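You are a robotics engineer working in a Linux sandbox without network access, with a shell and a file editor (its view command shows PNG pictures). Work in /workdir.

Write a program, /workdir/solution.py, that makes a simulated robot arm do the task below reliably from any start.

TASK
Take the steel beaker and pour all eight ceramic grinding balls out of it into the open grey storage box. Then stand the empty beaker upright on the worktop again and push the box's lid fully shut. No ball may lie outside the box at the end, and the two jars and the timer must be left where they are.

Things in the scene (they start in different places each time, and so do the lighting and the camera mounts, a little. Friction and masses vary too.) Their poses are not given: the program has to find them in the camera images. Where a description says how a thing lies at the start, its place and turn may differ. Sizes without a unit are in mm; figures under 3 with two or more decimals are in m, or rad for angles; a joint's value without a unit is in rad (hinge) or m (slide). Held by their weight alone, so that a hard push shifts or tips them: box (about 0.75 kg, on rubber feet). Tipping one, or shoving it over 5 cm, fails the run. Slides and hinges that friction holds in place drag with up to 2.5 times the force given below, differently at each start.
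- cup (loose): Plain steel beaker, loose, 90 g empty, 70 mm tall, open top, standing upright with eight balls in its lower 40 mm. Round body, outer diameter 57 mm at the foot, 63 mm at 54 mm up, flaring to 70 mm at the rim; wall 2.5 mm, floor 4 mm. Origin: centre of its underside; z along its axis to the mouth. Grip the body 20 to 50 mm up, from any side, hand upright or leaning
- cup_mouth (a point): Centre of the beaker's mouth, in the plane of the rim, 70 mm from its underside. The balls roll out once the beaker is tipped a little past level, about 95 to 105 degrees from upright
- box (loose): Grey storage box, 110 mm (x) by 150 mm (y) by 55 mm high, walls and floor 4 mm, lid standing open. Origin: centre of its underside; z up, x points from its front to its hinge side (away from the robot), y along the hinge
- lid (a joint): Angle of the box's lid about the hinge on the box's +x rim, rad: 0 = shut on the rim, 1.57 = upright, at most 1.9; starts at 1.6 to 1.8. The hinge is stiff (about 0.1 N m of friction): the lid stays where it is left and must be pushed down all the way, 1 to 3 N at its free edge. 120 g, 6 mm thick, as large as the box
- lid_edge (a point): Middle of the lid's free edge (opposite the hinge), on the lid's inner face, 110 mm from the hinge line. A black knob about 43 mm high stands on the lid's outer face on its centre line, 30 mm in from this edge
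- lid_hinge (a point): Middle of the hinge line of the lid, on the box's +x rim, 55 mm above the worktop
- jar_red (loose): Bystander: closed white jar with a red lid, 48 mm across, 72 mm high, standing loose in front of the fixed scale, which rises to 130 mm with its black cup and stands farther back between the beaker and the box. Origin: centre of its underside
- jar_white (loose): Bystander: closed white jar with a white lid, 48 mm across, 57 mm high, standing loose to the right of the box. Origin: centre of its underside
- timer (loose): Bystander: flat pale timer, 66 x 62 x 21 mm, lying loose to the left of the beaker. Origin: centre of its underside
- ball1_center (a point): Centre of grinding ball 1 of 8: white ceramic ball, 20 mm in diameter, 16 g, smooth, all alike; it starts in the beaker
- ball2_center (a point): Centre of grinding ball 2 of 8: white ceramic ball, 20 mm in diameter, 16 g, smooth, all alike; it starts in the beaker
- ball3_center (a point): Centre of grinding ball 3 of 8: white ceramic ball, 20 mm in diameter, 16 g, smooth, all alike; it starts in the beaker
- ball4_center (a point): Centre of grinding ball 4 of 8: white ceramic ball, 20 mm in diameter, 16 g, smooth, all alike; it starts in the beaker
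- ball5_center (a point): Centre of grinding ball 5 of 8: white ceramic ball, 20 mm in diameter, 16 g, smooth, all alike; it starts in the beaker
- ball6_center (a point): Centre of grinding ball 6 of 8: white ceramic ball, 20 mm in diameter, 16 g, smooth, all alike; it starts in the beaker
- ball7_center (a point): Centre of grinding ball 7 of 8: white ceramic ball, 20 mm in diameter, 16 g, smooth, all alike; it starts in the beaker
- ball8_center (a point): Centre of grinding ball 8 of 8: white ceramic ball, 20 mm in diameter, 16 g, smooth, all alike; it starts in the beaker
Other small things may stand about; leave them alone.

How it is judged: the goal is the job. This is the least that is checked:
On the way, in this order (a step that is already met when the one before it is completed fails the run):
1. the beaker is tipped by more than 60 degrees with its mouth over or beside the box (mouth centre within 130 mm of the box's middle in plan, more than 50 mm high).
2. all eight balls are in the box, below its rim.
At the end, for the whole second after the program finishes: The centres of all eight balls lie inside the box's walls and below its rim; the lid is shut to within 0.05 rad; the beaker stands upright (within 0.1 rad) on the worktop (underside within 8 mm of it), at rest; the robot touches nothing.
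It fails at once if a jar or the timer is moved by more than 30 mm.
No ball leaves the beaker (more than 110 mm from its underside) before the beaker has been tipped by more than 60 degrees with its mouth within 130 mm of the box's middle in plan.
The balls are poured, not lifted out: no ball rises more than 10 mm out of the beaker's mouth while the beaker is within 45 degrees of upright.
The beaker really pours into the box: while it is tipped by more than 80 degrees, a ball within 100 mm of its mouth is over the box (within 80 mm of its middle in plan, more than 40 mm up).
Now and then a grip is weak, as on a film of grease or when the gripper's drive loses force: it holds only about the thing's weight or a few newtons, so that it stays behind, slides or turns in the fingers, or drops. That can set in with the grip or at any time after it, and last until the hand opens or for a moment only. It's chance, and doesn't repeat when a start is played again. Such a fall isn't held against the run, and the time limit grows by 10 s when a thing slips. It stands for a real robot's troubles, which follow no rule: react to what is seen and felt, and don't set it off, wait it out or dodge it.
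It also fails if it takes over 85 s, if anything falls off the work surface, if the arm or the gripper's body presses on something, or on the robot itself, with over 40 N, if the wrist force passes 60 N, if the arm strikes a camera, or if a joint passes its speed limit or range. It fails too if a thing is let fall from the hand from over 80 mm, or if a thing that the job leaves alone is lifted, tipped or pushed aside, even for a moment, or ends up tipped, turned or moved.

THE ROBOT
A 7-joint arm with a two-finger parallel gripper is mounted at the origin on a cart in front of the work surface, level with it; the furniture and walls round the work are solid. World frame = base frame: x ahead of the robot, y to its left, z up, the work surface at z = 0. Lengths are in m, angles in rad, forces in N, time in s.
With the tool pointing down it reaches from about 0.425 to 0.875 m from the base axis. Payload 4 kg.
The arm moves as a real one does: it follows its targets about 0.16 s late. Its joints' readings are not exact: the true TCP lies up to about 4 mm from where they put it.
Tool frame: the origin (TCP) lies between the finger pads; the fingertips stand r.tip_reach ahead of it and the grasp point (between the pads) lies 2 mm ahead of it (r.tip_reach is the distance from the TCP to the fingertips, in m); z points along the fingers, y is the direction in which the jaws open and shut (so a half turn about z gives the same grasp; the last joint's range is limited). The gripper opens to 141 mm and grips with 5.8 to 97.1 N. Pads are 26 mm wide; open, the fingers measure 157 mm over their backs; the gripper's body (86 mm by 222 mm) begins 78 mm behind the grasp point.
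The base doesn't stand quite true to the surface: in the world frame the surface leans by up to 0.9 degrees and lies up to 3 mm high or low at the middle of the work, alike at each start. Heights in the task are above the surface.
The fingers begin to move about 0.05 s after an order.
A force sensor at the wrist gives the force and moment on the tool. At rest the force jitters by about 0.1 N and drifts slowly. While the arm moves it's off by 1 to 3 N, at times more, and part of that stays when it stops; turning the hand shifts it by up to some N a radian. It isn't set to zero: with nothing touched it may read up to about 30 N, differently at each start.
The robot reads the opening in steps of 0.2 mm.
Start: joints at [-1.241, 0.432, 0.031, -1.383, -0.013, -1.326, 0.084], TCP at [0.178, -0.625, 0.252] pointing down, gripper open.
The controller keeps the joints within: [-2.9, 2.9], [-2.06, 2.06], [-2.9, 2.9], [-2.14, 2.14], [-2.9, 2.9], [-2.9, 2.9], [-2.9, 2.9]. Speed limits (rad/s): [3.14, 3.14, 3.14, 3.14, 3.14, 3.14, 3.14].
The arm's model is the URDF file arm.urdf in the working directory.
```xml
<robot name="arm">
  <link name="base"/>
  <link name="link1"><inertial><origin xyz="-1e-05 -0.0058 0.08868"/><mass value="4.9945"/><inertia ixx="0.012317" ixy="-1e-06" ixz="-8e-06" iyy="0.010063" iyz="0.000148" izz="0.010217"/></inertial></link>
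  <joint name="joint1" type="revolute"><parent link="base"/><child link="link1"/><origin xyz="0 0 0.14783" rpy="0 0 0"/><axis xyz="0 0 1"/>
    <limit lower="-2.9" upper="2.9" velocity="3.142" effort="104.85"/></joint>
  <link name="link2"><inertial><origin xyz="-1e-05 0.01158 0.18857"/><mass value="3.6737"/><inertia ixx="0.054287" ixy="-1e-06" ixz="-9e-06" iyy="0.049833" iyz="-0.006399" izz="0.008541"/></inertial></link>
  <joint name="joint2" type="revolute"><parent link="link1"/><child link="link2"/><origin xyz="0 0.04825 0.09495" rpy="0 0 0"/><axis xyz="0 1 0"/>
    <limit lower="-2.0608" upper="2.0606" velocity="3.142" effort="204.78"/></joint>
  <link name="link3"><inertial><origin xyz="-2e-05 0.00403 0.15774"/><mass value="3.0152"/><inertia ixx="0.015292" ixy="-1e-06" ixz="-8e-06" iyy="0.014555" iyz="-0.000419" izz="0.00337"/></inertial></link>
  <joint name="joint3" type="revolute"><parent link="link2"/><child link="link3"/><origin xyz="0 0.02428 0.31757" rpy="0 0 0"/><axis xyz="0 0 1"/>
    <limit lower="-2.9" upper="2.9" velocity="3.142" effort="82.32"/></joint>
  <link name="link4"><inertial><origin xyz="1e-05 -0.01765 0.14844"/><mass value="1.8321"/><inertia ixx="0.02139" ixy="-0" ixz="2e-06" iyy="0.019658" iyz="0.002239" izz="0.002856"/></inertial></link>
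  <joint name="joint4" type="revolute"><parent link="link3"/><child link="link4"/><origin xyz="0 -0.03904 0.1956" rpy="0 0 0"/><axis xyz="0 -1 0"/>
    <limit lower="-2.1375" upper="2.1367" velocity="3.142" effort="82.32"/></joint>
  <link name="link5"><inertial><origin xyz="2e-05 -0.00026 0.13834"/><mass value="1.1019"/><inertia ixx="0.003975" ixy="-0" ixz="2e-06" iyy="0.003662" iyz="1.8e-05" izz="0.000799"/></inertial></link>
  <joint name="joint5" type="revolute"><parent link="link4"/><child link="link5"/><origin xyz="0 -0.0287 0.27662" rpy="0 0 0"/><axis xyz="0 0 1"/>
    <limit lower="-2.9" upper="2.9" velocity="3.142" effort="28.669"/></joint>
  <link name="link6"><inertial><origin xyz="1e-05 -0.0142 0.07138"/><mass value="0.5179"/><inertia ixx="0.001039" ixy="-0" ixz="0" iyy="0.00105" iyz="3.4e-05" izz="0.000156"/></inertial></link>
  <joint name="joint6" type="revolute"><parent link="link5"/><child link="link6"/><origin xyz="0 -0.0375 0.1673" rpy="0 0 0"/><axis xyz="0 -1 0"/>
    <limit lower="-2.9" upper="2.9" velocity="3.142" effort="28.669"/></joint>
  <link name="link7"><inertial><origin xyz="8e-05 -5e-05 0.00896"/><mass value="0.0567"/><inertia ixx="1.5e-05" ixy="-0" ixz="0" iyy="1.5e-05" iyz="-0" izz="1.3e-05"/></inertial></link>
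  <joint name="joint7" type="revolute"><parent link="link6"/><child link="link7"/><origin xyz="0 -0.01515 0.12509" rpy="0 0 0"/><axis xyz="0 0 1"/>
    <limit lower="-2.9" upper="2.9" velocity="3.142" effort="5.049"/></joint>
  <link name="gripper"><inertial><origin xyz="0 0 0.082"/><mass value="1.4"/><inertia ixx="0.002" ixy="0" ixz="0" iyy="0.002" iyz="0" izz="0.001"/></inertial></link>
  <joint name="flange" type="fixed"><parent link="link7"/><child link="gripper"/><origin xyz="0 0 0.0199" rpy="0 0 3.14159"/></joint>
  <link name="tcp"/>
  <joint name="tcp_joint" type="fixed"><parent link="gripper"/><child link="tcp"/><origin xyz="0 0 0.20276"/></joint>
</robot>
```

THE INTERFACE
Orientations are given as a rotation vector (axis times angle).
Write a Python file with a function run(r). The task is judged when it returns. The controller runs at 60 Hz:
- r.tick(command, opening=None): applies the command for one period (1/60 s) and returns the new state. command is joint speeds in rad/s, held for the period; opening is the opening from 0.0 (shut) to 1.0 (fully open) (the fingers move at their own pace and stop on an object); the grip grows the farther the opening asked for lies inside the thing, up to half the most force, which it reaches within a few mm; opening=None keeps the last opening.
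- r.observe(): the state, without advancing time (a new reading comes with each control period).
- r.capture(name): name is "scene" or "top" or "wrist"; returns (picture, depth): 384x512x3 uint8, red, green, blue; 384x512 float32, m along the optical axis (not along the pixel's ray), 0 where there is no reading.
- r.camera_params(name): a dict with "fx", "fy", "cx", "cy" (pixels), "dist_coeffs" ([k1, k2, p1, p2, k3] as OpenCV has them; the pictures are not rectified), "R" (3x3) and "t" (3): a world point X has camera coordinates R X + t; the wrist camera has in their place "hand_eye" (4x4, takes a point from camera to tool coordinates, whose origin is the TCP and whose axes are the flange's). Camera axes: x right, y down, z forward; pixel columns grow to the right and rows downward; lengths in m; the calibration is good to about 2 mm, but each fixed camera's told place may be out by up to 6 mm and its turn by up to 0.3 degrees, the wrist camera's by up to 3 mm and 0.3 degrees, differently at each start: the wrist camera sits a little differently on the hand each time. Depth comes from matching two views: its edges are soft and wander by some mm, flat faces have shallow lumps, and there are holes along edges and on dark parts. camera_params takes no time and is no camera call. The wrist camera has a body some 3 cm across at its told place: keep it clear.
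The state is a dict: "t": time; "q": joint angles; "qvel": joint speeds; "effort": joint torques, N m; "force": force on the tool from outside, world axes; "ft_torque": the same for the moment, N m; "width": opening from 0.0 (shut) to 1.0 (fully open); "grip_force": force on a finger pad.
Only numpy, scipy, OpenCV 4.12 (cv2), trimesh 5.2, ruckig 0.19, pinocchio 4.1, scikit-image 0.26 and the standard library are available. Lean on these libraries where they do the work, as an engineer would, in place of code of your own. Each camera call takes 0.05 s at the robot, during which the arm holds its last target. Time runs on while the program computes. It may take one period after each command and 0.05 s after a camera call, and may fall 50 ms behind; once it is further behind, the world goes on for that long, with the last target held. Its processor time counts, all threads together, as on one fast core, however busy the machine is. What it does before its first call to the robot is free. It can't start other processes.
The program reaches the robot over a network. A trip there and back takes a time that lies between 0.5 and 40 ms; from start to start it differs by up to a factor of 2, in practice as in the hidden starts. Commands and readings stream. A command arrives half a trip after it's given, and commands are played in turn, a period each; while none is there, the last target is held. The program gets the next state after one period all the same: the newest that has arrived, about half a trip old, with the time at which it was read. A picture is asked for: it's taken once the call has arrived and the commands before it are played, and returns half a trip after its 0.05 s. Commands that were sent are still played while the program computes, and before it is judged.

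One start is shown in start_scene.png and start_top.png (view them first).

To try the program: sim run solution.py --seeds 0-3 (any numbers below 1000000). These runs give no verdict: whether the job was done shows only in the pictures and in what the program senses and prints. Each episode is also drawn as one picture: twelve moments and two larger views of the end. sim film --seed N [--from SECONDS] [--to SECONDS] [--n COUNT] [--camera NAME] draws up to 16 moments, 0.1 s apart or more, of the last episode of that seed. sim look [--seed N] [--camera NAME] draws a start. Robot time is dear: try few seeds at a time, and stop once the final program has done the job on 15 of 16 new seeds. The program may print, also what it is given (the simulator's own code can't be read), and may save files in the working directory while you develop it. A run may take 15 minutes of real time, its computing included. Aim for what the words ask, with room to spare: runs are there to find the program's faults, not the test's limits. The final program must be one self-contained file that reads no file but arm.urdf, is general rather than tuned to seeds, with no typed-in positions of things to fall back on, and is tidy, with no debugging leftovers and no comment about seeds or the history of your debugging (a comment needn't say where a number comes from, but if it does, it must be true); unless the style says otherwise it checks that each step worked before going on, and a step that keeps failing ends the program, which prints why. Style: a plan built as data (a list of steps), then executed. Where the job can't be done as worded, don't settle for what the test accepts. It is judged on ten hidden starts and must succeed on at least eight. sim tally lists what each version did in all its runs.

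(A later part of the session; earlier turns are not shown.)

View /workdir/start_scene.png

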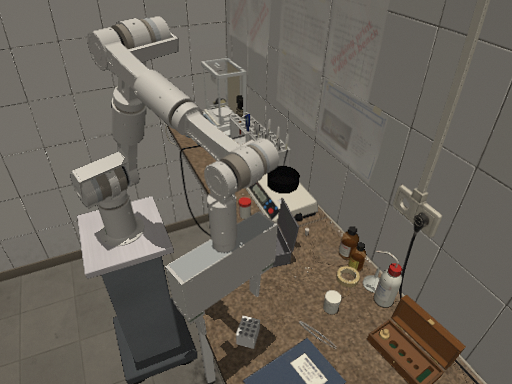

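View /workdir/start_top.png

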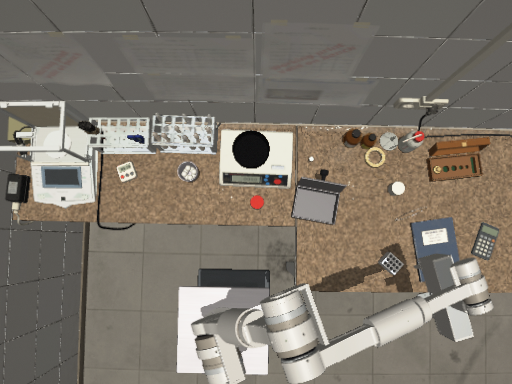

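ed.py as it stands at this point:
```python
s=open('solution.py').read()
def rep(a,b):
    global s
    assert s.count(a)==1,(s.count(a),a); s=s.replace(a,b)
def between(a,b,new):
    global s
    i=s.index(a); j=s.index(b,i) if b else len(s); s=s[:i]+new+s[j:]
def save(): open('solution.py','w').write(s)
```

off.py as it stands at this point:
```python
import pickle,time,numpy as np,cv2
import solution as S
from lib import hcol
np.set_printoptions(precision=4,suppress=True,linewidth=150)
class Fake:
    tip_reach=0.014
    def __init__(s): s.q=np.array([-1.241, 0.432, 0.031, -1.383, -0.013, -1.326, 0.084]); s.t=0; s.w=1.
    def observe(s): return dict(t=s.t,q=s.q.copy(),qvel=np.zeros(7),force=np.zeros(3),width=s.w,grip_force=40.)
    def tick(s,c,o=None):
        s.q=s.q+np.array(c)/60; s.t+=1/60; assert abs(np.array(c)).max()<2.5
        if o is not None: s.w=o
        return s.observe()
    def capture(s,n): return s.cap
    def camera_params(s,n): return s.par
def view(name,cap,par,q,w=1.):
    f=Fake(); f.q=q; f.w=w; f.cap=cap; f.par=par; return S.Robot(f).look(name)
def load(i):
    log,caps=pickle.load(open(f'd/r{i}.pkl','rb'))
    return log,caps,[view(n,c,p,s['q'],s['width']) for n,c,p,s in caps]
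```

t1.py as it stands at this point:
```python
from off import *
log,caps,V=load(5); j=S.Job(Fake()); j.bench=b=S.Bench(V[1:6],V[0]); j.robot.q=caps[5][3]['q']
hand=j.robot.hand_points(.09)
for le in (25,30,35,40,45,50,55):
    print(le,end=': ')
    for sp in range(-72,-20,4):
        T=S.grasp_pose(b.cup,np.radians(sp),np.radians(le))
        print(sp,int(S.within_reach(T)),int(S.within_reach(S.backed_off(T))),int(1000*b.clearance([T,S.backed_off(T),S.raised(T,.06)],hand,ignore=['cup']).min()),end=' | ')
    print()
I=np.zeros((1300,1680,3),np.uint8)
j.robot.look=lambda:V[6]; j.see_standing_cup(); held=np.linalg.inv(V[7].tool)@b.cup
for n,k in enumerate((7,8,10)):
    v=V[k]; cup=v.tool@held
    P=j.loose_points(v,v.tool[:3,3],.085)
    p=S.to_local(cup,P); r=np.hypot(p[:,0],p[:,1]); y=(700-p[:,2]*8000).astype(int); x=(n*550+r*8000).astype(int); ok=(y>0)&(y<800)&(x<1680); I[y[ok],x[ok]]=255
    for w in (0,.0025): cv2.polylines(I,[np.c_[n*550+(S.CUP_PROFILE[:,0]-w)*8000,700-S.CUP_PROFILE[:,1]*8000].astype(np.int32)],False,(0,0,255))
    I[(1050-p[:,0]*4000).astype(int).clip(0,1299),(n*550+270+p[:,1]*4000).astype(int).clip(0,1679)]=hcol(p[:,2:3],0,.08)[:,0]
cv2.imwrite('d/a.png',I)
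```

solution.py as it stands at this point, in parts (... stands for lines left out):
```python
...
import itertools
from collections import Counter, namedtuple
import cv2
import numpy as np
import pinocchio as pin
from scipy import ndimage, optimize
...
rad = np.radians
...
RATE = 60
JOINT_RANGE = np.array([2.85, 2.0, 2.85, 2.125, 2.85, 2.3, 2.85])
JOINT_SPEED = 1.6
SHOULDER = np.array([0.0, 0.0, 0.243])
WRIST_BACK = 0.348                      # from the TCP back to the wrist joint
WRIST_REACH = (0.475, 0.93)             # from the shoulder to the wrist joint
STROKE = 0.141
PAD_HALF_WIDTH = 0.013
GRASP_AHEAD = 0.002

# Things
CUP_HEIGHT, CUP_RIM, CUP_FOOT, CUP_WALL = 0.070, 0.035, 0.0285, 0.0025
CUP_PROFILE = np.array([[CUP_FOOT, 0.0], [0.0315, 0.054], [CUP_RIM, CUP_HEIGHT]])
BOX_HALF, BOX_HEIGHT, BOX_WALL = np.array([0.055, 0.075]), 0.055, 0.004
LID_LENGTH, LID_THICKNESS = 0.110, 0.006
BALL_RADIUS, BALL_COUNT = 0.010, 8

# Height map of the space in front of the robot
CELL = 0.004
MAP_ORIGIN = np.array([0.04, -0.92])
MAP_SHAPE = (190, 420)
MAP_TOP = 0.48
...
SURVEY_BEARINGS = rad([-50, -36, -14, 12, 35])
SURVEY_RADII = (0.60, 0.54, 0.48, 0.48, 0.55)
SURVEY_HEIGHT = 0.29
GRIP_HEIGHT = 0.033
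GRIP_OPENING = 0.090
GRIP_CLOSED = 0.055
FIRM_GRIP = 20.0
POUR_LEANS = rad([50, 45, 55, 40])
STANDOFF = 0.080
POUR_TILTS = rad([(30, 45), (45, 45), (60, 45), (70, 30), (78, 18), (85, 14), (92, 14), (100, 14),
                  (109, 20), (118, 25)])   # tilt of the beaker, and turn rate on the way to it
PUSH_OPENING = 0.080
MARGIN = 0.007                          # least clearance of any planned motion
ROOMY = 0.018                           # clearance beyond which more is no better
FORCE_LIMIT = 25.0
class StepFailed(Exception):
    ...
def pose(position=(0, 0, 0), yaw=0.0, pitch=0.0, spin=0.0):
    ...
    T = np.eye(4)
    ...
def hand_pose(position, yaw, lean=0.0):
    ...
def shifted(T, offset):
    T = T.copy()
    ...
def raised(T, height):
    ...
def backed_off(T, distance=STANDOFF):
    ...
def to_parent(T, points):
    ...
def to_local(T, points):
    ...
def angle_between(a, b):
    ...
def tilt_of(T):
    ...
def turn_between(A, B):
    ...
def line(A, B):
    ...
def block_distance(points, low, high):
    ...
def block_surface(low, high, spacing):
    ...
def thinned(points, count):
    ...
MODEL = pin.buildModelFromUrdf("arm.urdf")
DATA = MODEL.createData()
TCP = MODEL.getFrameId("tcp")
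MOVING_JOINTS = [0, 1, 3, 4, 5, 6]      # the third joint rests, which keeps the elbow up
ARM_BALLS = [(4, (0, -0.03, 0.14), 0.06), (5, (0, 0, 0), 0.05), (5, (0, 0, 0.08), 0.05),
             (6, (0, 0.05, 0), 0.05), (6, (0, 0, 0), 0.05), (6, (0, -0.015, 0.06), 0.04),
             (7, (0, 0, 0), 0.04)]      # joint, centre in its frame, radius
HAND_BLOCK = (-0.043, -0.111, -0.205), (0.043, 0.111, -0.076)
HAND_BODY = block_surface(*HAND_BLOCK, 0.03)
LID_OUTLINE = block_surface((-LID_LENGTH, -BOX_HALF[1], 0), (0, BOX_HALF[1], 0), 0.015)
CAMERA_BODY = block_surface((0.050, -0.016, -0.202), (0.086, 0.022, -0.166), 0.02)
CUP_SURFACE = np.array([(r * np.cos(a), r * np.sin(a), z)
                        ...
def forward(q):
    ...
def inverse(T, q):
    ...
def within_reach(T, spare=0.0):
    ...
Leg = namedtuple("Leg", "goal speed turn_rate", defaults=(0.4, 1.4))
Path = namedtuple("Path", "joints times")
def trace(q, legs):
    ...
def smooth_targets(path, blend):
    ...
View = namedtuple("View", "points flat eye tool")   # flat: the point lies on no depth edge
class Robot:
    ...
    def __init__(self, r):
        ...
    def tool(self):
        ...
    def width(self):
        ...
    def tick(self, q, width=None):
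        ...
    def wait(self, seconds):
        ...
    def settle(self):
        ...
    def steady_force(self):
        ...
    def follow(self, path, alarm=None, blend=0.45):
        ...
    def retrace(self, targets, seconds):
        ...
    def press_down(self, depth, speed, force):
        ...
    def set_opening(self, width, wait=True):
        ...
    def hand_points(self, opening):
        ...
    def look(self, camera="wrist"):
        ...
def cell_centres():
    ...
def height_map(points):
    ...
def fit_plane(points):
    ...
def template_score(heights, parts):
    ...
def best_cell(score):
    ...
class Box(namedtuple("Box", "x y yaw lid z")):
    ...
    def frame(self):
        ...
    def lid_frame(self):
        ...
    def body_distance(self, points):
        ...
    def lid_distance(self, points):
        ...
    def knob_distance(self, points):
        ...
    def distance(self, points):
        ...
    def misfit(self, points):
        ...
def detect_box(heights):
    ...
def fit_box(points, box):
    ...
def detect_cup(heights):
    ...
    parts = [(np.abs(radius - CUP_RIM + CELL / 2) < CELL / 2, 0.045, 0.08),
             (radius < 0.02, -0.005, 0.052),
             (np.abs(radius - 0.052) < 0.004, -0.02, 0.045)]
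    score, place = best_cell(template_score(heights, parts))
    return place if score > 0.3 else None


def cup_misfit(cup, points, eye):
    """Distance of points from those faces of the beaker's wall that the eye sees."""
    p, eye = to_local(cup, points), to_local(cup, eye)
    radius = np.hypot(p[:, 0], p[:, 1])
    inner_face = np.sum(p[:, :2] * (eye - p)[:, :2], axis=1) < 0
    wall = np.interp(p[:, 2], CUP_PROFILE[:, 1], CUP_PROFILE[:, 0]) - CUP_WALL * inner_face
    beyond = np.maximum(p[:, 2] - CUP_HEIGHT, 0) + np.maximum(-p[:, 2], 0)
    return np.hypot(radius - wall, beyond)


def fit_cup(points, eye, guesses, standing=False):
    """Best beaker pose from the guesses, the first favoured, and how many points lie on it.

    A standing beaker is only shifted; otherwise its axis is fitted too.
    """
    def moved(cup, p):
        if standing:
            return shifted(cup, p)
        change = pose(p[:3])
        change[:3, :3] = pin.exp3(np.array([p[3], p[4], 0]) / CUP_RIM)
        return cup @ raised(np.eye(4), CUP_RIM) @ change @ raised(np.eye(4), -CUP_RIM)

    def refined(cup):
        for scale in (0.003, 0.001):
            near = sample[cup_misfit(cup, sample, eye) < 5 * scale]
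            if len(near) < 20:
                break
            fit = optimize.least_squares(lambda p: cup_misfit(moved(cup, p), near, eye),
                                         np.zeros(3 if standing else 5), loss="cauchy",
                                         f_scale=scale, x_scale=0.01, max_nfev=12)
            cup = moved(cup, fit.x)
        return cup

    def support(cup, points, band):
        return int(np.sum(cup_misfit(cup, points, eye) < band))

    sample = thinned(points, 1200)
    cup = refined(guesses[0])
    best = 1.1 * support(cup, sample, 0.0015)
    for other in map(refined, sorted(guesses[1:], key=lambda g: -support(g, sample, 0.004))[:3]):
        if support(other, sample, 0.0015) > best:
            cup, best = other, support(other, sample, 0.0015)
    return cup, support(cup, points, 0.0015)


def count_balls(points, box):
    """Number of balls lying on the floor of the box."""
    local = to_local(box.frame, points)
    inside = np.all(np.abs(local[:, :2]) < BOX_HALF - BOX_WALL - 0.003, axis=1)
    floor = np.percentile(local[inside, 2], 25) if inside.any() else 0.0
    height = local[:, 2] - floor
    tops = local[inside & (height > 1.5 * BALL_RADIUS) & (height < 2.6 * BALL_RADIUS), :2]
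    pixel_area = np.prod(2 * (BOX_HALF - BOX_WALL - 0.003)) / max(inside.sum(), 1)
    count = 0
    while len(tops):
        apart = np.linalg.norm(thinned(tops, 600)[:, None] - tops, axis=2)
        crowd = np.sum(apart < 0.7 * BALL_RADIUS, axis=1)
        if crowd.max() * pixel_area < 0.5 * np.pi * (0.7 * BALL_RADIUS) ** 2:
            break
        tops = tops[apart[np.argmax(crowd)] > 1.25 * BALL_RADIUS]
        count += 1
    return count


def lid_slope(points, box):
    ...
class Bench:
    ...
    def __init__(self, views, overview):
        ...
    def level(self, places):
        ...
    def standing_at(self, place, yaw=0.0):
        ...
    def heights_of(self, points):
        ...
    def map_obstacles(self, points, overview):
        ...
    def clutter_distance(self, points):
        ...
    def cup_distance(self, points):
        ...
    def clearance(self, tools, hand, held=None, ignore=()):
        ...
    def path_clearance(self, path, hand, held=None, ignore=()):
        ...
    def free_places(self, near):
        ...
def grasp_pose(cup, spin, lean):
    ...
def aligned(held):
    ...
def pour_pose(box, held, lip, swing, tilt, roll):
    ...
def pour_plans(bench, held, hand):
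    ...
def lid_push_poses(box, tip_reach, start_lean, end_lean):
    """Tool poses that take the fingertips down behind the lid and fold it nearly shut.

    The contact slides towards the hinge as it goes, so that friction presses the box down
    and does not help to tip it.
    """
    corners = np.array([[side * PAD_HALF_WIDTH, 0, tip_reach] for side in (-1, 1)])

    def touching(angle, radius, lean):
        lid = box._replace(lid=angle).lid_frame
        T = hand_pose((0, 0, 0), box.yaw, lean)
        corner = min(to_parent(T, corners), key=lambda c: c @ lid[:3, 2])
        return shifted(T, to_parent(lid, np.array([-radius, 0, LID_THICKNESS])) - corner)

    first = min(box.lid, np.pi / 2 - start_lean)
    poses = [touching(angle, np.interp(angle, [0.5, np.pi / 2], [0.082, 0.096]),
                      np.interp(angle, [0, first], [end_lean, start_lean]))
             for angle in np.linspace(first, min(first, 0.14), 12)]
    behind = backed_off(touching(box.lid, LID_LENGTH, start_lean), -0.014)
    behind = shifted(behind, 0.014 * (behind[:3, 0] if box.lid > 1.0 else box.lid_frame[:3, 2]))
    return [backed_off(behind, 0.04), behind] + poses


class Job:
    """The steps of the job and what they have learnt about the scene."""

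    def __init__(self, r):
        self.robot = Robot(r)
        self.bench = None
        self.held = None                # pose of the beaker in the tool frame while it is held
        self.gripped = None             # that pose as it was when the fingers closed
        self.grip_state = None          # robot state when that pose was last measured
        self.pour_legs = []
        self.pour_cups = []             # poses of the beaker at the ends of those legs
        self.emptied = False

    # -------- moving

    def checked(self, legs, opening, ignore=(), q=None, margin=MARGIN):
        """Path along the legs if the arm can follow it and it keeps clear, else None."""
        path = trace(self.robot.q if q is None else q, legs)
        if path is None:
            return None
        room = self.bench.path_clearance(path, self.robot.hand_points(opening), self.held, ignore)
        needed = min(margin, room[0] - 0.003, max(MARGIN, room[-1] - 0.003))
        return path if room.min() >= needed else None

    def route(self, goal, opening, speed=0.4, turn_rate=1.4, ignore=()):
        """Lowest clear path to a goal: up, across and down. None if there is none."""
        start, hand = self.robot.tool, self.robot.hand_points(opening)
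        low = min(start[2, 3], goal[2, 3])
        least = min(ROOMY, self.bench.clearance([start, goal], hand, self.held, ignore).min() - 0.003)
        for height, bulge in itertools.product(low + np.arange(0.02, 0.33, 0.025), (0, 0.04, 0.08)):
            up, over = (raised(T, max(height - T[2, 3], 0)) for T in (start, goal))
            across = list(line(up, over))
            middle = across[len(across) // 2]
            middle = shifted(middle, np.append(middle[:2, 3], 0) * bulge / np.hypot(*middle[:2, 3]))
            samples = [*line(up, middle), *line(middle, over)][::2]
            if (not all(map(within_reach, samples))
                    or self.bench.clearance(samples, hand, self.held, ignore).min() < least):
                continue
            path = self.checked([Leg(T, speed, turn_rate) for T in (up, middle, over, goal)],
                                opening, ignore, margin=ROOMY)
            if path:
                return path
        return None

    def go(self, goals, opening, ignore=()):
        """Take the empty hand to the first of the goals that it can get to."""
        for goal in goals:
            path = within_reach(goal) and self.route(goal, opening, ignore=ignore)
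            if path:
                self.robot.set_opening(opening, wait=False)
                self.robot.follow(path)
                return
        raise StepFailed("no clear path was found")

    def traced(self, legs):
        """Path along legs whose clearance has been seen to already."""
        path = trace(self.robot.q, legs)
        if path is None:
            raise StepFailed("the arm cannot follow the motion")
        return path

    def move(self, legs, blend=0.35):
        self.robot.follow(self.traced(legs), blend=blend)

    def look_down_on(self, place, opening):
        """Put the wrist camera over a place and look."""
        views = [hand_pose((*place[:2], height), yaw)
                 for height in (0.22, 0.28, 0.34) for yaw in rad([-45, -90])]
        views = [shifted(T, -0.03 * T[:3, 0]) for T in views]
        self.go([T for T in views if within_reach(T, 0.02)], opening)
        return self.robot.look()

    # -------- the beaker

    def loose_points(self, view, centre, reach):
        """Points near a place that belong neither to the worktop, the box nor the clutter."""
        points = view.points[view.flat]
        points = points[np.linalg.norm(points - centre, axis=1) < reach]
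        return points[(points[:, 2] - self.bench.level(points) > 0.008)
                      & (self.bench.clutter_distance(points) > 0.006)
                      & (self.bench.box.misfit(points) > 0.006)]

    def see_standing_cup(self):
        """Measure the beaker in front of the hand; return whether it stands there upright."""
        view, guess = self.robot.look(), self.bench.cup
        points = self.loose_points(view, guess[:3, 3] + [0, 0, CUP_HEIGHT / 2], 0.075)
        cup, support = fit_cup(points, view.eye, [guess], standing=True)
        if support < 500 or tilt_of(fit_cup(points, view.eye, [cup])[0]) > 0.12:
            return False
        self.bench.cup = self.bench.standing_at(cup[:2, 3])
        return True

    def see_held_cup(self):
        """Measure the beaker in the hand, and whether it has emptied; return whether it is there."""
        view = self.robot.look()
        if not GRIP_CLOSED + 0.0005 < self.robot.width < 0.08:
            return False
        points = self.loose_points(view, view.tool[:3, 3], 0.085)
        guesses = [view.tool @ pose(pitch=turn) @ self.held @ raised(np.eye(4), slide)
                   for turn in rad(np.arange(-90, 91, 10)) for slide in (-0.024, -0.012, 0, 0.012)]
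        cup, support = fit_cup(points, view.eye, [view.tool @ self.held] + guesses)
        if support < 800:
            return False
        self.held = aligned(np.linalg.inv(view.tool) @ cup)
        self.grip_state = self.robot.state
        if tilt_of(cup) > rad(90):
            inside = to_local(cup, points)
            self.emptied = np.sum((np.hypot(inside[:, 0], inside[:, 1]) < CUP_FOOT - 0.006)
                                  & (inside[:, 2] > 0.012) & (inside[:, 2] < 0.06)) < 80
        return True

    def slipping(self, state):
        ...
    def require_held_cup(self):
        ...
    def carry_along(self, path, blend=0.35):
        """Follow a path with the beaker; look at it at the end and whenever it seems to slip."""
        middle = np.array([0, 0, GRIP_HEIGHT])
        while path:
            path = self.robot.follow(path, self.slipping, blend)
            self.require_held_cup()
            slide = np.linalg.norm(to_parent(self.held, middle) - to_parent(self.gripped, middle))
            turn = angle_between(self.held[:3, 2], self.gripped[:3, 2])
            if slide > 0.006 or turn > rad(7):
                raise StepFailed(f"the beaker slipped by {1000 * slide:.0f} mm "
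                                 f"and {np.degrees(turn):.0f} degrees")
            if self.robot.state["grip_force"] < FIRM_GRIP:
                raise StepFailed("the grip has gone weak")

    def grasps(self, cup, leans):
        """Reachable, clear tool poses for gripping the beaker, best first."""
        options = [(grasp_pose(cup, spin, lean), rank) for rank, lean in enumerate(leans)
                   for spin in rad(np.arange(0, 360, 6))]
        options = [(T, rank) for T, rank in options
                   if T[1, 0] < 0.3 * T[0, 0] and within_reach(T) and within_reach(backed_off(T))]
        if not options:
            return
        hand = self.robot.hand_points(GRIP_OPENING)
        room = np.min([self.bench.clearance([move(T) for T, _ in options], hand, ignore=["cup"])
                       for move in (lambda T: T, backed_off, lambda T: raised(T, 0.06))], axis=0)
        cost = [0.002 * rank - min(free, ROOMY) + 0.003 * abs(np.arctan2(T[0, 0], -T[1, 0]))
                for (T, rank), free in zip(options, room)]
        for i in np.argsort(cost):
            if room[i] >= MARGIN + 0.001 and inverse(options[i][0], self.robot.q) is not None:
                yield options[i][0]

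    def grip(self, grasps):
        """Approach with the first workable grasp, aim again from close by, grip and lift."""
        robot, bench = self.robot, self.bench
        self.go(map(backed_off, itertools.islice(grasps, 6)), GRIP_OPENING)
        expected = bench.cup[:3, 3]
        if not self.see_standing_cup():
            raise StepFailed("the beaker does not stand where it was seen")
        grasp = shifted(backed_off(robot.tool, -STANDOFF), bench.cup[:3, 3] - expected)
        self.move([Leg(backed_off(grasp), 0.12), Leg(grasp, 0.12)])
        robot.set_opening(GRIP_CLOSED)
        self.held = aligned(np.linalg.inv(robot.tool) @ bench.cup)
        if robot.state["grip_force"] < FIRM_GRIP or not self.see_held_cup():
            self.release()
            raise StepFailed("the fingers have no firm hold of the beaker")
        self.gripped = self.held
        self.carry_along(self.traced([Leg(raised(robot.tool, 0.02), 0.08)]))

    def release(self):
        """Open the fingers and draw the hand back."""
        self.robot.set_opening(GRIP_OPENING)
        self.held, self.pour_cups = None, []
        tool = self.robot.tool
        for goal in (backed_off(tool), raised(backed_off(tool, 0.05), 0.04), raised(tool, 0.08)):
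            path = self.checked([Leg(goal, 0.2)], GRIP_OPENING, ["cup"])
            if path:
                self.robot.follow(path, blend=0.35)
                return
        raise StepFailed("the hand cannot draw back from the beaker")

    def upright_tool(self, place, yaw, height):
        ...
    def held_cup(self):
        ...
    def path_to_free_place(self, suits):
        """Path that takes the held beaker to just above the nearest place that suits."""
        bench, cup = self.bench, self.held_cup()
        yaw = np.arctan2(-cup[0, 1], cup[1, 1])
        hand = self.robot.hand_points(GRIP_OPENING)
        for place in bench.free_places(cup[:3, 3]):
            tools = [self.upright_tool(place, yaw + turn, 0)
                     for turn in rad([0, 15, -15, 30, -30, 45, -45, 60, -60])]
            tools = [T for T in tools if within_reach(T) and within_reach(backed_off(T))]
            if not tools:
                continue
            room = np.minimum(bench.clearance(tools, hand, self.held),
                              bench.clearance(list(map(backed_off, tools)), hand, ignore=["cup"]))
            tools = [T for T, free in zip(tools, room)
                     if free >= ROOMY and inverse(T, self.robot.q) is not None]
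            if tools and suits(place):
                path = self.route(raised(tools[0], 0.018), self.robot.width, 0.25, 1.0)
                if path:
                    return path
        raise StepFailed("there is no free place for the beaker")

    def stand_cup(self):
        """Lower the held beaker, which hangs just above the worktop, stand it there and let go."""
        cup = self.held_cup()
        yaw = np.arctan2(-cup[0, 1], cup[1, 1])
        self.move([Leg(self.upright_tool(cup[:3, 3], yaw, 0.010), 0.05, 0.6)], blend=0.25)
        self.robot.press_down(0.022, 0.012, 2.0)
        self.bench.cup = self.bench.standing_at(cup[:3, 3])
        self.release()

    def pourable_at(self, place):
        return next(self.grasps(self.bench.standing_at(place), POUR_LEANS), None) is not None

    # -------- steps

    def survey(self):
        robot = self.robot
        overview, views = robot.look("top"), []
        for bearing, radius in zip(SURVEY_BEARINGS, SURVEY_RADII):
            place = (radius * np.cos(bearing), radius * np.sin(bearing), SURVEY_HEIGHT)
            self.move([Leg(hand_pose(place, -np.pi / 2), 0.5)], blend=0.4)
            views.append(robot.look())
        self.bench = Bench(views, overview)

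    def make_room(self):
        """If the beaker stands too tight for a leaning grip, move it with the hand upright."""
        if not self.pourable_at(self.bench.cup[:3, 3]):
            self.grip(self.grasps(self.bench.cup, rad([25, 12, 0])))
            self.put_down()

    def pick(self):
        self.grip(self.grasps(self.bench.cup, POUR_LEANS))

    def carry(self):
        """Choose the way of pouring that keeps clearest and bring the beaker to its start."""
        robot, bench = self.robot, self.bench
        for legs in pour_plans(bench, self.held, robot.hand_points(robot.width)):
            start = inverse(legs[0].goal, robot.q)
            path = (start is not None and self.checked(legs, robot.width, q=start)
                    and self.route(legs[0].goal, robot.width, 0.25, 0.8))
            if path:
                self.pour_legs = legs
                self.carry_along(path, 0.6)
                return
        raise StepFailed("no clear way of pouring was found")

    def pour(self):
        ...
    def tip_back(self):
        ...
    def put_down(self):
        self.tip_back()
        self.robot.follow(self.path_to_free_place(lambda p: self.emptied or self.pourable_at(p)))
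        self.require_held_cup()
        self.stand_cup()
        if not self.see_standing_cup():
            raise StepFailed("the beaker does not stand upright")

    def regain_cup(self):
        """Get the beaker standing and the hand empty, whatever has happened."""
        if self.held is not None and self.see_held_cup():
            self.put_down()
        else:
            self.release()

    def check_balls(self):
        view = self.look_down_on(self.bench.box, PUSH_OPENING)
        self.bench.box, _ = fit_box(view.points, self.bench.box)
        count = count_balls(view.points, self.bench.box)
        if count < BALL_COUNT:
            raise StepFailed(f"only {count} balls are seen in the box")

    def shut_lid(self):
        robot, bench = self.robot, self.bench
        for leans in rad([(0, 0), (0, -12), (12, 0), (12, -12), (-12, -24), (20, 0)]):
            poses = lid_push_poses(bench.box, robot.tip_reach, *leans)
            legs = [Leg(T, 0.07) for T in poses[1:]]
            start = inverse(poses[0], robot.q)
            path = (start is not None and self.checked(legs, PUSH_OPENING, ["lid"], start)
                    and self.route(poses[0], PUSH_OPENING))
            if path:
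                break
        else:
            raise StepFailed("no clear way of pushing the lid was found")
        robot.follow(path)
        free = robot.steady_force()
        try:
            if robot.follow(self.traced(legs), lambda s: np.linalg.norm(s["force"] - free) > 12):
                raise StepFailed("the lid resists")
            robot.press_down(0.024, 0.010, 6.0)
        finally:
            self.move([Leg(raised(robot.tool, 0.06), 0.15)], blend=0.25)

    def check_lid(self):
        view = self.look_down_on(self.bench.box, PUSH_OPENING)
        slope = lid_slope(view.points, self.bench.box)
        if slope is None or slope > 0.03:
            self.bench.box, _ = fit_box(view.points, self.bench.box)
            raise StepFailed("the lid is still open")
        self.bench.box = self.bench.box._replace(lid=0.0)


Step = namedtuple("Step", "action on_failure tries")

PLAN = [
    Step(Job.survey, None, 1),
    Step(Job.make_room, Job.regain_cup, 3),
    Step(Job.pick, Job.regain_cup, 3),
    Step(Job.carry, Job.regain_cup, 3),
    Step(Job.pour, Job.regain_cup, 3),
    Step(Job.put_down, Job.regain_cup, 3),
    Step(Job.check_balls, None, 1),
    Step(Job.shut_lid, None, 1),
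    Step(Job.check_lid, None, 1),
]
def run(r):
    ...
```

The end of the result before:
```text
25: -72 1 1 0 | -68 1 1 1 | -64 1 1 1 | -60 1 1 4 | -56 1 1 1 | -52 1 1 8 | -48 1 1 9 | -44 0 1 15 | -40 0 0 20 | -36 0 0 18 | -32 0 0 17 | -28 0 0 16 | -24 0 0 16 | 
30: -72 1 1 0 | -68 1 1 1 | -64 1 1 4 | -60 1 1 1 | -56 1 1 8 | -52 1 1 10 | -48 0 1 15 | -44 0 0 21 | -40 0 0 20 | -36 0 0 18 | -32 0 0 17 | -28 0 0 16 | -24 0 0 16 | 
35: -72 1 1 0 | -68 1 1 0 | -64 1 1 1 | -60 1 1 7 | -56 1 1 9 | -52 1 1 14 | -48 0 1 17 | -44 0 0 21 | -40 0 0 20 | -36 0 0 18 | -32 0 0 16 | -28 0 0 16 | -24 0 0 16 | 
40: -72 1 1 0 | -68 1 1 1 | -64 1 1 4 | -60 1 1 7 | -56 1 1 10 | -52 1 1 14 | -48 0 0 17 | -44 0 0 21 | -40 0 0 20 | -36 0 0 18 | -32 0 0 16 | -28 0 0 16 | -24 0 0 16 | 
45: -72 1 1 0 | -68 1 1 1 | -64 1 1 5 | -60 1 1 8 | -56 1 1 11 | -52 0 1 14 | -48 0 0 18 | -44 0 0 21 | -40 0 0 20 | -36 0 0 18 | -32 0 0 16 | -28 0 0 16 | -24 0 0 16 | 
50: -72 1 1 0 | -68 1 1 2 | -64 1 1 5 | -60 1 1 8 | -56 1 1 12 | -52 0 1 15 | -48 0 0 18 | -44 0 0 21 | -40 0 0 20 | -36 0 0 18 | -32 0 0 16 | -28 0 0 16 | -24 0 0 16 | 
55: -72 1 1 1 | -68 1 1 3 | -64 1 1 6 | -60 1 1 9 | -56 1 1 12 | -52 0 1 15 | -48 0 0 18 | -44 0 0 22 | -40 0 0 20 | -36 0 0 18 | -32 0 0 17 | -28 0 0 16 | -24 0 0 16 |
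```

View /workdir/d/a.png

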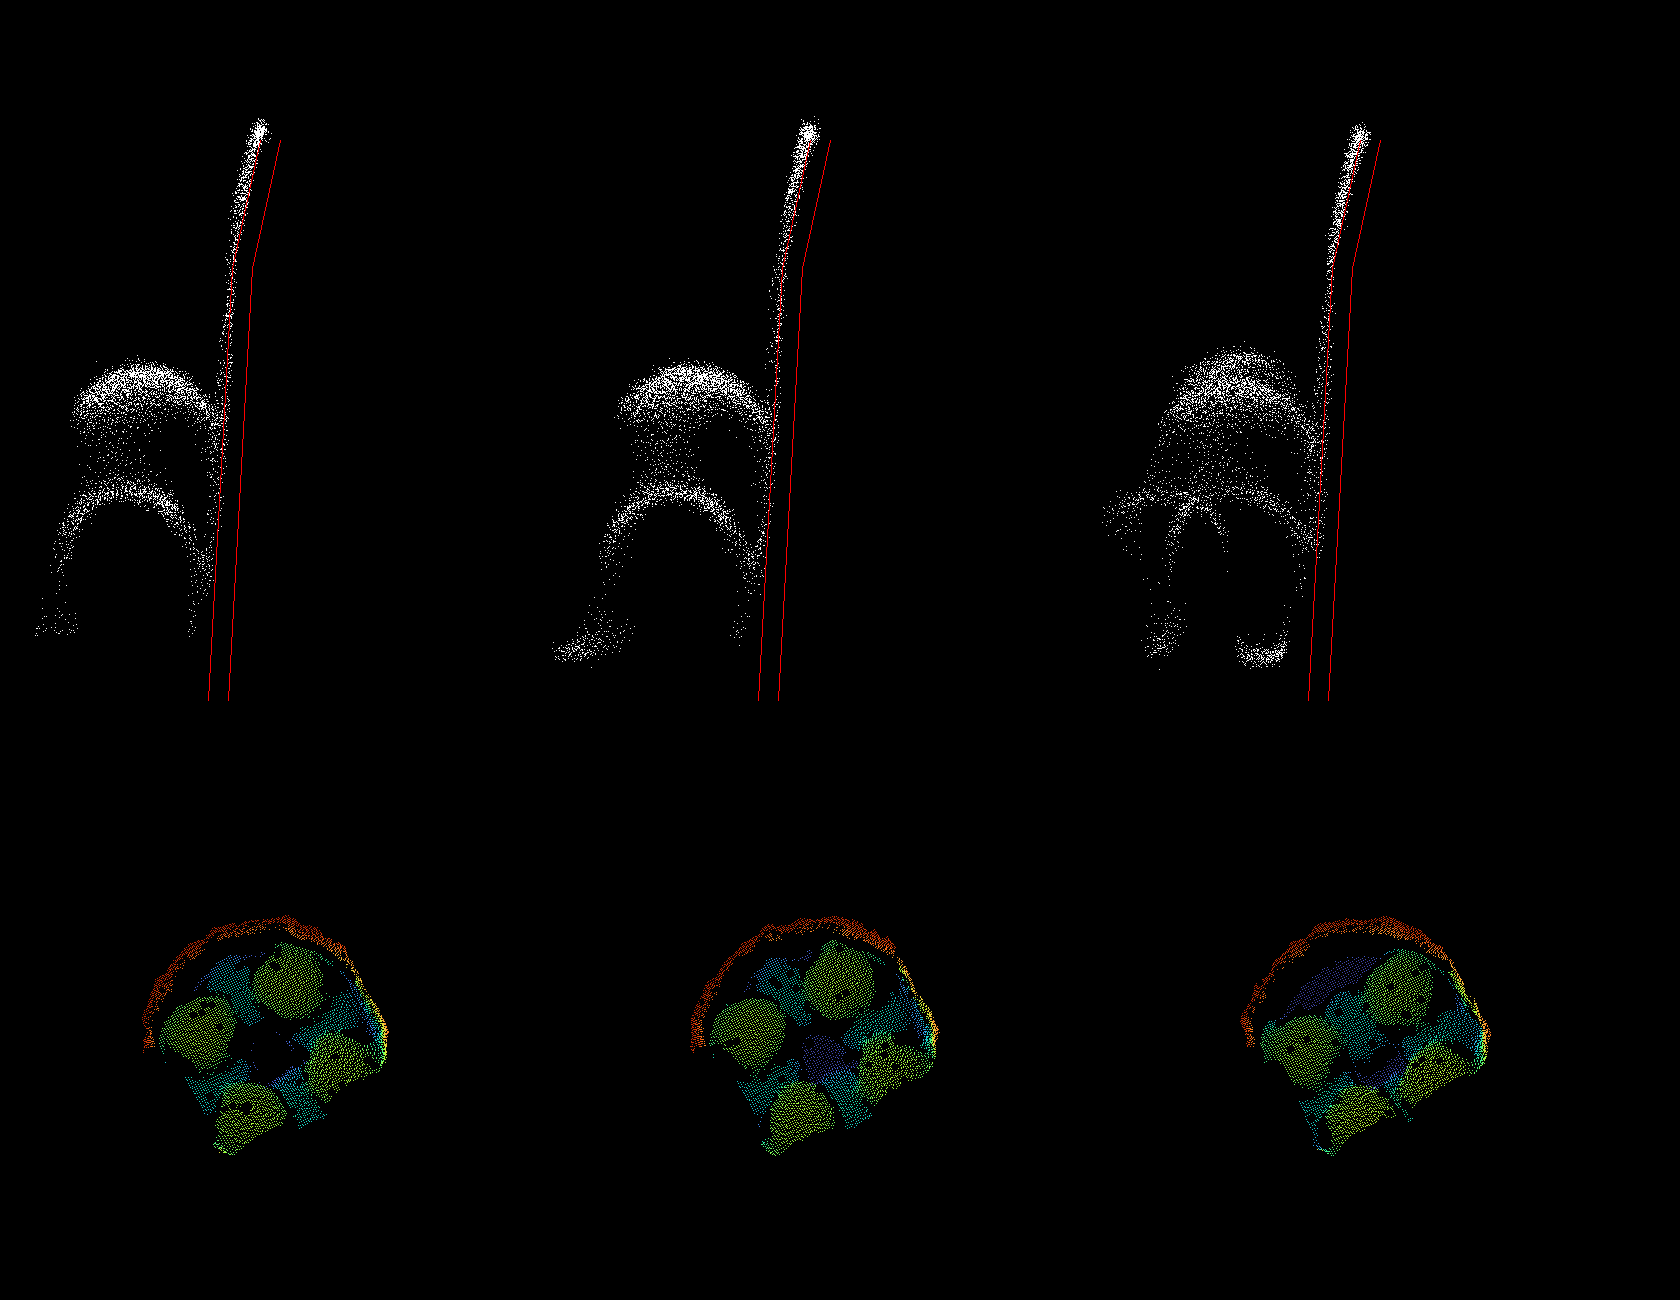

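```bash
cd /workdir; export OPENBLAS_NUM_THREADS=1; python - <<'E'
from ed import *
between("def cup_misfit(","def count_balls",'''def cup_misfit(cup, points, eye):
    """Distance of points from the face of the beaker's wall that the eye sees; negative inside."""
    p, eye = to_local(cup, points), to_local(cup, eye)
    radius = np.hypot(p[:, 0], p[:, 1])
    inner_face = np.sum(p[:, :2] * (eye - p)[:, :2], axis=1) < 0
    off_wall = radius - np.interp(p[:, 2], *CUP_PROFILE.T[::-1]) + CUP_WALL * inner_face
    beyond = np.maximum(p[:, 2] - CUP_HEIGHT, 0) + np.maximum(-p[:, 2], 0)
    return np.where(beyond > 0, np.hypot(off_wall, beyond), off_wall)


def fit_cup(points, eye, guesses):
    """Best beaker pose from the guesses, the first favoured, and how many points lie on its wall.

    Points inside the beaker may be balls and count for little; points outside speak against it.
    """
    def moved(cup, p):
        change = pose(p[:3])
        change[:3, :3] = pin.exp3(np.array([p[3], p[4], 0]) / CUP_RIM)
        return cup @ raised(change, CUP_HEIGHT / 2) @ pose((0, 0, -CUP_HEIGHT / 2))

    def residuals(cup, scale):
        misfit = cup_misfit(cup, sample, eye)
        return misfit / np.hypot(1, misfit / np.where(misfit > 0, 3 * scale, scale))

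    def refined(cup):
        for scale in (0.002, 0.001):
            fit = optimize.least_squares(lambda p: 1000 * residuals(moved(cup, p), scale),
                                         np.zeros(5), x_scale=0.003, max_nfev=15, ftol=1e-3)
            cup = moved(cup, fit.x)
        return cup

    def cost(cup, scale=0.001):
        return np.sum(residuals(cup, scale) ** 2)

    if len(points) < 100:
        return guesses[0], 0
    sample = thinned(points, 1200)
    others = sorted(guesses[1:], key=lambda guess: cost(guess, 0.002))[:3]
    cups = [refined(guess) for guess in [guesses[0], *others]]
    cup = cups[np.argmin([cost(cup) * (1.2 if i else 1.0) for i, cup in enumerate(cups)])]
    return cup, int(np.sum(np.abs(cup_misfit(cup, points, eye)) < 0.0015))


''')
between("    behind = backed_off(touching(","    return [backed_off(behind",'''    if box.lid > 1.3:
        behind = touching(box.lid, LID_LENGTH, start_lean) @ pose((0.014, 0, 0.014))
    else:
        behind = shifted(poses[0], 0.014 * box.lid_frame[:3, 2])
''')
rep("        self.emptied = False\n","        self.emptied = False\n        self.cup_in_doubt = False       # the hand has been at the beaker since it was seen at rest\n        self.looks = 0                  # counts the looks from above, to vary them\n")
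rep('''            if (not all(map(within_reach, samples))
                    or''','''            if (not all(map(within_reach, samples)) or not self.room_to_slip(samples)
                    or''')
rep('''    def go(self, goals''','''    def room_to_slip(self, tools):
        """Whether a held beaker clears the worktop, and the clutter even if it slides down."""
        if self.held is None:
            return True
        points = np.vstack([to_parent(T @ self.held, CUP_SURFACE) for T in tools])
        return ((points[:, 2] - self.bench.level(points)).min() > 0.01
                and self.bench.clutter_distance(points - [0, 0, 0.025]).min() > 0.005)

    def go(self, goals''')
between("    def look_down_on(","    # -------- the beaker",'''    def look_down_on(self, place, heights=(0.22, 0.28, 0.34), turn=0):
        """Put the wrist camera over a place and look; `turn` varies the direction of the hand."""
        views = [hand_pose((*place[:2], height), yaw) @ pose((-0.03, 0, 0))
                 for height in heights for yaw in np.roll(rad([-45, -90, -15]), -turn)]
        self.go([T for T in views if within_reach(T, 0.02)], PUSH_OPENING)
        return self.robot.look()

''')
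between("    def see_standing_cup(self):","    def see_held_cup",'''    def accept_cup(self, view, guesses):
        """Fit the beaker at rest in a view; return whether it is there."""
        centre = to_parent(guesses[0], CUP_MIDDLE)
        cup, support = fit_cup(self.loose_points(view, centre, 0.075), view.eye, guesses)
        if support * np.sum((centre - view.eye) ** 2) < 50:
            return False
        upright = tilt_of(cup) < 0.1 and abs(cup[2, 3] - self.bench.level(cup[:3, 3])) < 0.015
        self.bench.cup = self.bench.standing_at(cup[:3, 3]) if upright else cup
        return True

    def find_cup(self):
        """Look from above for the beaker, standing or lying, near where it was last."""
        bench, last = self.bench, self.bench.cup[:3, 3]
        for turn, offset in enumerate([(0, 0), (0, -0.12), (0, 0.12)]):
            place = last[:2] + offset
            place *= max(1.0, 0.48 / np.linalg.norm(place))
            view = self.look_down_on(place, (0.26, 0.32), turn)
            points = self.loose_points(view, last, 0.35)
            points = points[bench.box.knob_distance(points) > 0.01]
            covered = np.isfinite(height_map(points)).astype(np.float32)
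            _, centre = best_cell(ndimage.gaussian_filter(covered, 0.02 / CELL))
            guesses = [bench.standing_at(centre)]
            for yaw, height in itertools.product(rad(np.arange(0, 360, 15)), (0.032, 0.06)):
                lying = pose((*centre, bench.level(centre) + height), yaw, rad(85))
                guesses.append(lying @ pose(-CUP_MIDDLE))
            if self.accept_cup(view, guesses):
                return
        raise StepFailed("the beaker is nowhere to be seen")

''')
rep("BOX_HALF, BOX_HEIGHT, BOX_WALL =","CUP_MIDDLE = np.array([0.0, 0.0, CUP_HEIGHT / 2])\nBOX_HALF, BOX_HEIGHT, BOX_WALL =")
rep("return cup @ raised(change, CUP_HEIGHT / 2) @ pose((0, 0, -CUP_HEIGHT / 2))","return cup @ shifted(change, CUP_MIDDLE) @ pose(-CUP_MIDDLE)")
rep("        middle = np.array([0, 0, GRIP_HEIGHT])\n","")
rep("slide = np.linalg.norm(to_parent(self.held, middle) - to_parent(self.gripped, middle))","slide = np.linalg.norm(to_parent(self.held - self.gripped, CUP_MIDDLE))")
between("    def grasps(self","        if not options:",'''    def grasps(self, cup, leans):
        """Reachable, clear tool poses for gripping the beaker, best first."""
        spins = rad(np.arange(-160, 20, 3) if tilt_of(cup) < 0.1 else np.arange(0, 360, 6))
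        options = [(grasp_pose(cup, spin, lean), rank) for rank, lean in enumerate(leans)
                   for spin in spins]
        options = [(T, rank) for T, rank in options
                   if within_reach(T, 0.004) and within_reach(backed_off(T))]
''')
between("    def grip(self","        robot.set_opening(GRIP_CLOSED)",'''    def grip(self, leans):
        """Approach with the first workable grasp, aim again from close by, grip and lift."""
        robot, bench = self.robot, self.bench
        self.go(map(backed_off, itertools.islice(self.grasps(bench.cup, leans), 8)), GRIP_OPENING)
        self.cup_in_doubt = True
        expected = bench.cup
        if (not self.accept_cup(robot.look(), [expected])
                or angle_between(bench.cup[:3, 2], expected[:3, 2]) > 0.2):
            raise StepFailed("the beaker is not where it was seen")
        grasp = bench.cup @ np.linalg.inv(expected) @ backed_off(robot.tool, -STANDOFF)
        self.move([Leg(backed_off(grasp), 0.12), Leg(grasp, 0.12)])
''')
rep('''        self.held, self.pour_cups = None, []
        tool = self.robot.tool
''','''        self.held, self.pour_cups = None, []
        self.draw_back()

    def draw_back(self):
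        tool = self.robot.tool
''')
rep('''        """Open the fingers and draw the hand back."""
''','')
rep("raised(tools[0], 0.018)","raised(tools[0], 0.035)")
between("    def stand_cup(self):","    def pourable_at",'''    def stand_cup(self):
        """Lower the held beaker by feel from a little above the worktop, and let go."""
        robot, cup = self.robot, self.held_cup()
        place, yaw = to_parent(cup, CUP_MIDDLE), np.arctan2(-cup[0, 1], cup[1, 1])
        if tilt_of(cup) > rad(5):
            self.move([Leg(self.upright_tool(place, yaw, 0.025), 0.1, 1.0)], blend=0.25)
            self.require_held_cup()
        free = robot.steady_force()[2]
        lower = self.traced([Leg(self.upright_tool(place, yaw, 0.010), 0.04, 0.5)])
        if not robot.follow(lower, lambda state: state["force"][2] - free > 4, 0.2):
            robot.press_down(0.022, 0.012, 1.5)
        self.bench.cup = self.bench.standing_at(place)
        self.release()
        if not self.accept_cup(robot.look(), [self.bench.cup]) or not self.cup_upright():
            raise StepFailed("the beaker does not stand upright")
        self.cup_in_doubt = False

    def cup_upright(self):
        return tilt_of(self.bench.cup) < 0.1

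''')
between("    def make_room(self):","    def carry(self)",'''    def regain_cup(self):
        """After a mishap: get the hand empty and learn how the beaker rests."""
        bench = self.bench
        if self.held is not None and self.see_held_cup():
            barely_lifted = np.linalg.norm(self.held_cup()[:3, 3] - bench.cup[:3, 3]) < 0.035
            if barely_lifted and self.cup_upright() and not self.pour_cups:
                self.stand_cup()
            else:
                self.put_down()
            return
        if self.held is not None:
            bench.cup = bench.standing_at(self.held_cup()[:3, 3])
            self.release()
        if not self.accept_cup(self.robot.look(), [bench.cup]):
            self.find_cup()
        self.cup_in_doubt = False

    def cup_misplaced(self):
        return not self.cup_upright() or not (self.emptied or self.pourable_at(self.bench.cup[:3, 3]))

    def replace_cup(self):
        """Stand the beaker up in a free place, if it lies or stands too tight for a leaning grip."""
        self.grip(STEEP_LEANS if self.cup_upright() else LYING_LEANS)
        self.put_down()

    def pick(self):
        self.grip(POUR_LEANS)

''')
rep("STANDOFF = 0.080","STEEP_LEANS = rad([35, 28, 12, 0])\nLYING_LEANS = rad([50, 60, 40, 68, -50, -60])\nSTANDOFF = 0.080")
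between("        self.stand_cup()\n        if not self.see_standing_cup","    def shut_lid",'''        self.stand_cup()

    def check_balls(self):
        counts = []
        for turn in range(3):
            view = self.look_down_on(self.bench.box, turn=turn)
            self.bench.box, _ = fit_box(view.points, self.bench.box)
            counts.append(count_balls(view.points, self.bench.box))
            if counts[-1] >= BALL_COUNT:
                return
        self.emptied = False
        raise StepFailed(f"only {max(counts)} balls are seen in the box")

''')
rep("        self.looks = 0                  # counts the looks from above, to vary them\n","")
rep("view = self.look_down_on(self.bench.box, PUSH_OPENING)","view = self.look_down_on(self.bench.box)")
between("Step = namedtuple",None,'''# ---------------------------------------------------------------- the plan

def always(job):
    return True


def balls_in_cup(job):
    return not job.emptied


# A step runs if `needed`; when it fails, the plan goes on from `fall_back`, until it has
# failed `tries` times.
Step = namedtuple("Step", "action needed fall_back tries")

PLAN = [
    Step(Job.survey, always, Job.survey, 2),
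    Step(Job.regain_cup, lambda job: job.cup_in_doubt, Job.regain_cup, 3),
    Step(Job.replace_cup, Job.cup_misplaced, Job.regain_cup, 3),
    Step(Job.pick, balls_in_cup, Job.regain_cup, 4),
    Step(Job.carry, balls_in_cup, Job.regain_cup, 3),
    Step(Job.pour, balls_in_cup, Job.regain_cup, 3),
    Step(Job.put_down, lambda job: job.held is not None, Job.regain_cup, 3),
    Step(Job.check_balls, always, Job.regain_cup, 2),
    Step(Job.shut_lid, always, Job.check_lid, 3),
    Step(Job.check_lid, always, Job.shut_lid, 3),
]


def run(r):
    job, failures, index = Job(r), Counter(), 0
    actions = [step.action for step in PLAN]
    while index < len(PLAN):
        step = PLAN[index]
        name = step.action.__name__
        index += 1
        if not step.needed(job):
            continue
        try:
            step.action(job)
            print(f"{job.robot.state['t']:5.1f} s  {name}: done")
        except StepFailed as reason:
            print(f"{job.robot.state['t']:5.1f} s  {name}: {reason}")
            failures[name] += 1
            if failures[name] >= step.tries:
                print(f"Giving up: {name} failed {step.tries} times, last because {reason}.")
                return
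            index = actions.index(step.fall_back)
''')
rep('''        overview, views = robot.look("top"), []
''','''        overview, views = robot.look("top"), []
        if robot.tool[1, 3] > 0:
            stations.reverse()
''')
rep('''        for bearing, radius in zip(SURVEY_BEARINGS, SURVEY_RADII):
''','''        for bearing, radius in stations:
''')
rep('''    def survey(self):
        robot = self.robot
''','''    def survey(self):
        """Sweep the wrist camera along the bench, from the end that the arm is at."""
        robot, stations = self.robot, list(zip(SURVEY_BEARINGS, SURVEY_RADII))
''')
save()
E
cat > t1.py <<'E'
from off import *
for i,ks in ((2,(7,8,9)),(5,(7,8,9,10)),(4,(7,8,9,10,11,12,13))):
    log,caps,V=load(i); j=S.Job(Fake()); j.bench=S.Bench(V[1:6],V[0]); print(j.accept_cup(V[6],[j.bench.cup]),j.bench.cup[:3,3],j.cup_upright(),j.pourable_at(j.bench.cup[:3,3])); j.held=S.aligned(np.linalg.inv(V[7].tool)@j.bench.cup)
    for k in ks:
        j.robot.look=lambda:V[k]; j.robot.state=caps[k][3]; t=time.time(); print(j.see_held_cup(),S.to_parent(j.held,np.array([0,0,.036]))*1000,np.degrees(np.arctan2(j.held[0,2],-j.held[2,2])).round(1),j.emptied,round(time.time()-t,2))
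    # wrong priors must be overcome
    h=j.held
    for turn,sl in ((20,0),(-40,.01),(70,-.02),(0,.022)):
        j.held=S.pose(pitch=np.radians(turn))@h@S.pose((0,0,sl)); print('  ',j.see_held_cup(),S.to_parent(j.held,np.array([0,0,.036]))*1000,np.degrees(np.arctan2(j.held[0,2],-j.held[2,2])).round(1))
f=S.fit_cup
def g(p,e,gs):
    c,n=f(p,e,gs); print('     support',round(n*np.sum((c[:3,3]+[0,0,.035]-e)**2)),round(np.degrees(S.tilt_of(c)),1),c[:3,3]); return c,n
S.fit_cup=g
for i in (5,6,7,8,9,10):
    log,caps,V=load(i); j=S.Job(Fake()); j.bench=S.Bench(V[1:6],V[0]); c=j.bench.cup; print(i,c[:3,3]); j.accept_cup(V[6],[c])
    for k in (4,5):
        j.bench.cup=S.shifted(c,[.03,.05,0]); j.look_down_on=lambda *a:V[k]
        try: j.find_cup()
        except S.StepFailed as e: print(e)
E
python t1.py
```

```text
True [ 0.5217  0.091  -0.0029] True False
True [ 0.1562  2.173  -2.3884] 14.6 False 0.09
True [-0.2157  2.3163 -2.138 ] 15.0 False 0.1
True [-0.5795  2.234  -2.0041] 15.2 False 0.09
   True [-0.4656  2.2093 -2.2081] 15.2
   True [-0.6322  2.2496 -1.862 ] 15.2
   True [-0.5896  2.2413 -2.0163] 15.2
   True [-0.4184  2.1801 -2.2961] 15.2
True [ 0.522   0.0916 -0.0029] True False
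True [ 0.2865  2.3537 -4.8037] 14.9 False 0.09
True [ 0.7371  2.2777 -5.2889] 14.6 False 0.08
True [ 0.2532  2.1141 -4.8839] 15.2 False 0.09
True [ 0.3785  2.2932 -6.1961] 16.3 False 0.09
   True [ 0.4245  2.2833 -6.2913] 16.3
   True [ 0.3825  2.2914 -6.2008] 16.3
   True [ 0.4069  2.2914 -6.1425] 16.2
   True [ 0.4032  2.2814 -6.3193] 16.4
True [0.4281 0.152  0.001 ] True True
True [4.4295 1.3792 0.7703] 50.2 False 0.09
True [4.2911 1.3777 0.8687] 50.1 False 0.09
True [4.9253 1.5768 0.4922] 49.9 False 0.08
True [4.4947 1.6738 0.9609] 49.8 False 0.09
True [7.0415 1.644  0.793 ] 45.4 True 0.1
True [6.5161 1.5459 0.9889] 45.3 True 0.09
True [6.292  1.5101 1.1489] 45.2 True 0.09
   True [6.2923 1.5101 1.1485] 45.2
   True [6.2679 1.5126 1.1664] 45.2
   True [6.2916 1.51   1.1491] 45.2
   True [6.2923 1.5101 1.1485] 45.2
5 [ 0.524   0.096  -0.0029]
     support 190 0.6 [ 0.522   0.0916 -0.0022]
     support 144 2.9 [ 0.5192  0.0933 -0.0031]
     support 18 23.7 [ 0.6553  0.1263 -0.012 ]
     support 18 23.7 [ 0.6553  0.1263 -0.012 ]
     support 18 23.7 [ 0.6553  0.1263 -0.012 ]
the beaker is nowhere to be seen
6 [0.52   0.116  0.0001]
     support 406 0.7 [0.5206 0.1134 0.0025]
     support 151 2.4 [0.5176 0.1109 0.0004]
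     support 53 1.5 [0.5192 0.1108 0.0024]
7 [ 0.416   0.248  -0.0016]
     support 408 0.3 [0.4165 0.2483 0.0033]
     support 17 5.0 [0.419  0.246  0.0046]
     support 17 5.0 [0.419  0.246  0.0046]
     support 17 5.0 [0.419  0.246  0.0046]
the beaker is nowhere to be seen
     support 105 3.1 [ 0.4167  0.2452 -0.    ]
8 [0.452  0.072  0.0026]
     support 384 0.3 [0.4522 0.0739 0.0035]
     support 124 3.3 [0.4475 0.0691 0.001 ]
     support 21 83.6 [0.6841 0.1343 0.0314]
     support 21 83.6 [0.6841 0.1343 0.0314]
     support 21 83.6 [0.6841 0.1343 0.0314]
the beaker is nowhere to be seen
9 [ 0.512   0.18   -0.0019]
     support 399 0.7 [ 0.5134  0.1766 -0.0002]
     support 184 1.0 [ 0.5108  0.1786 -0.0056]
     support 218 1.1 [ 0.5109  0.1763 -0.0009]
10 [0.504  0.112  0.0025]
     support 381 0.6 [0.5035 0.1126 0.0028]
     support 69 8.9 [0.5051 0.1208 0.0004]
     support 25 2.6 [0.497  0.1111 0.0102]
     support 25 2.6 [0.497  0.1111 0.0102]
     support 25 2.6 [0.497  0.1111 0.0102]
the beaker is nowhere to be seen
```

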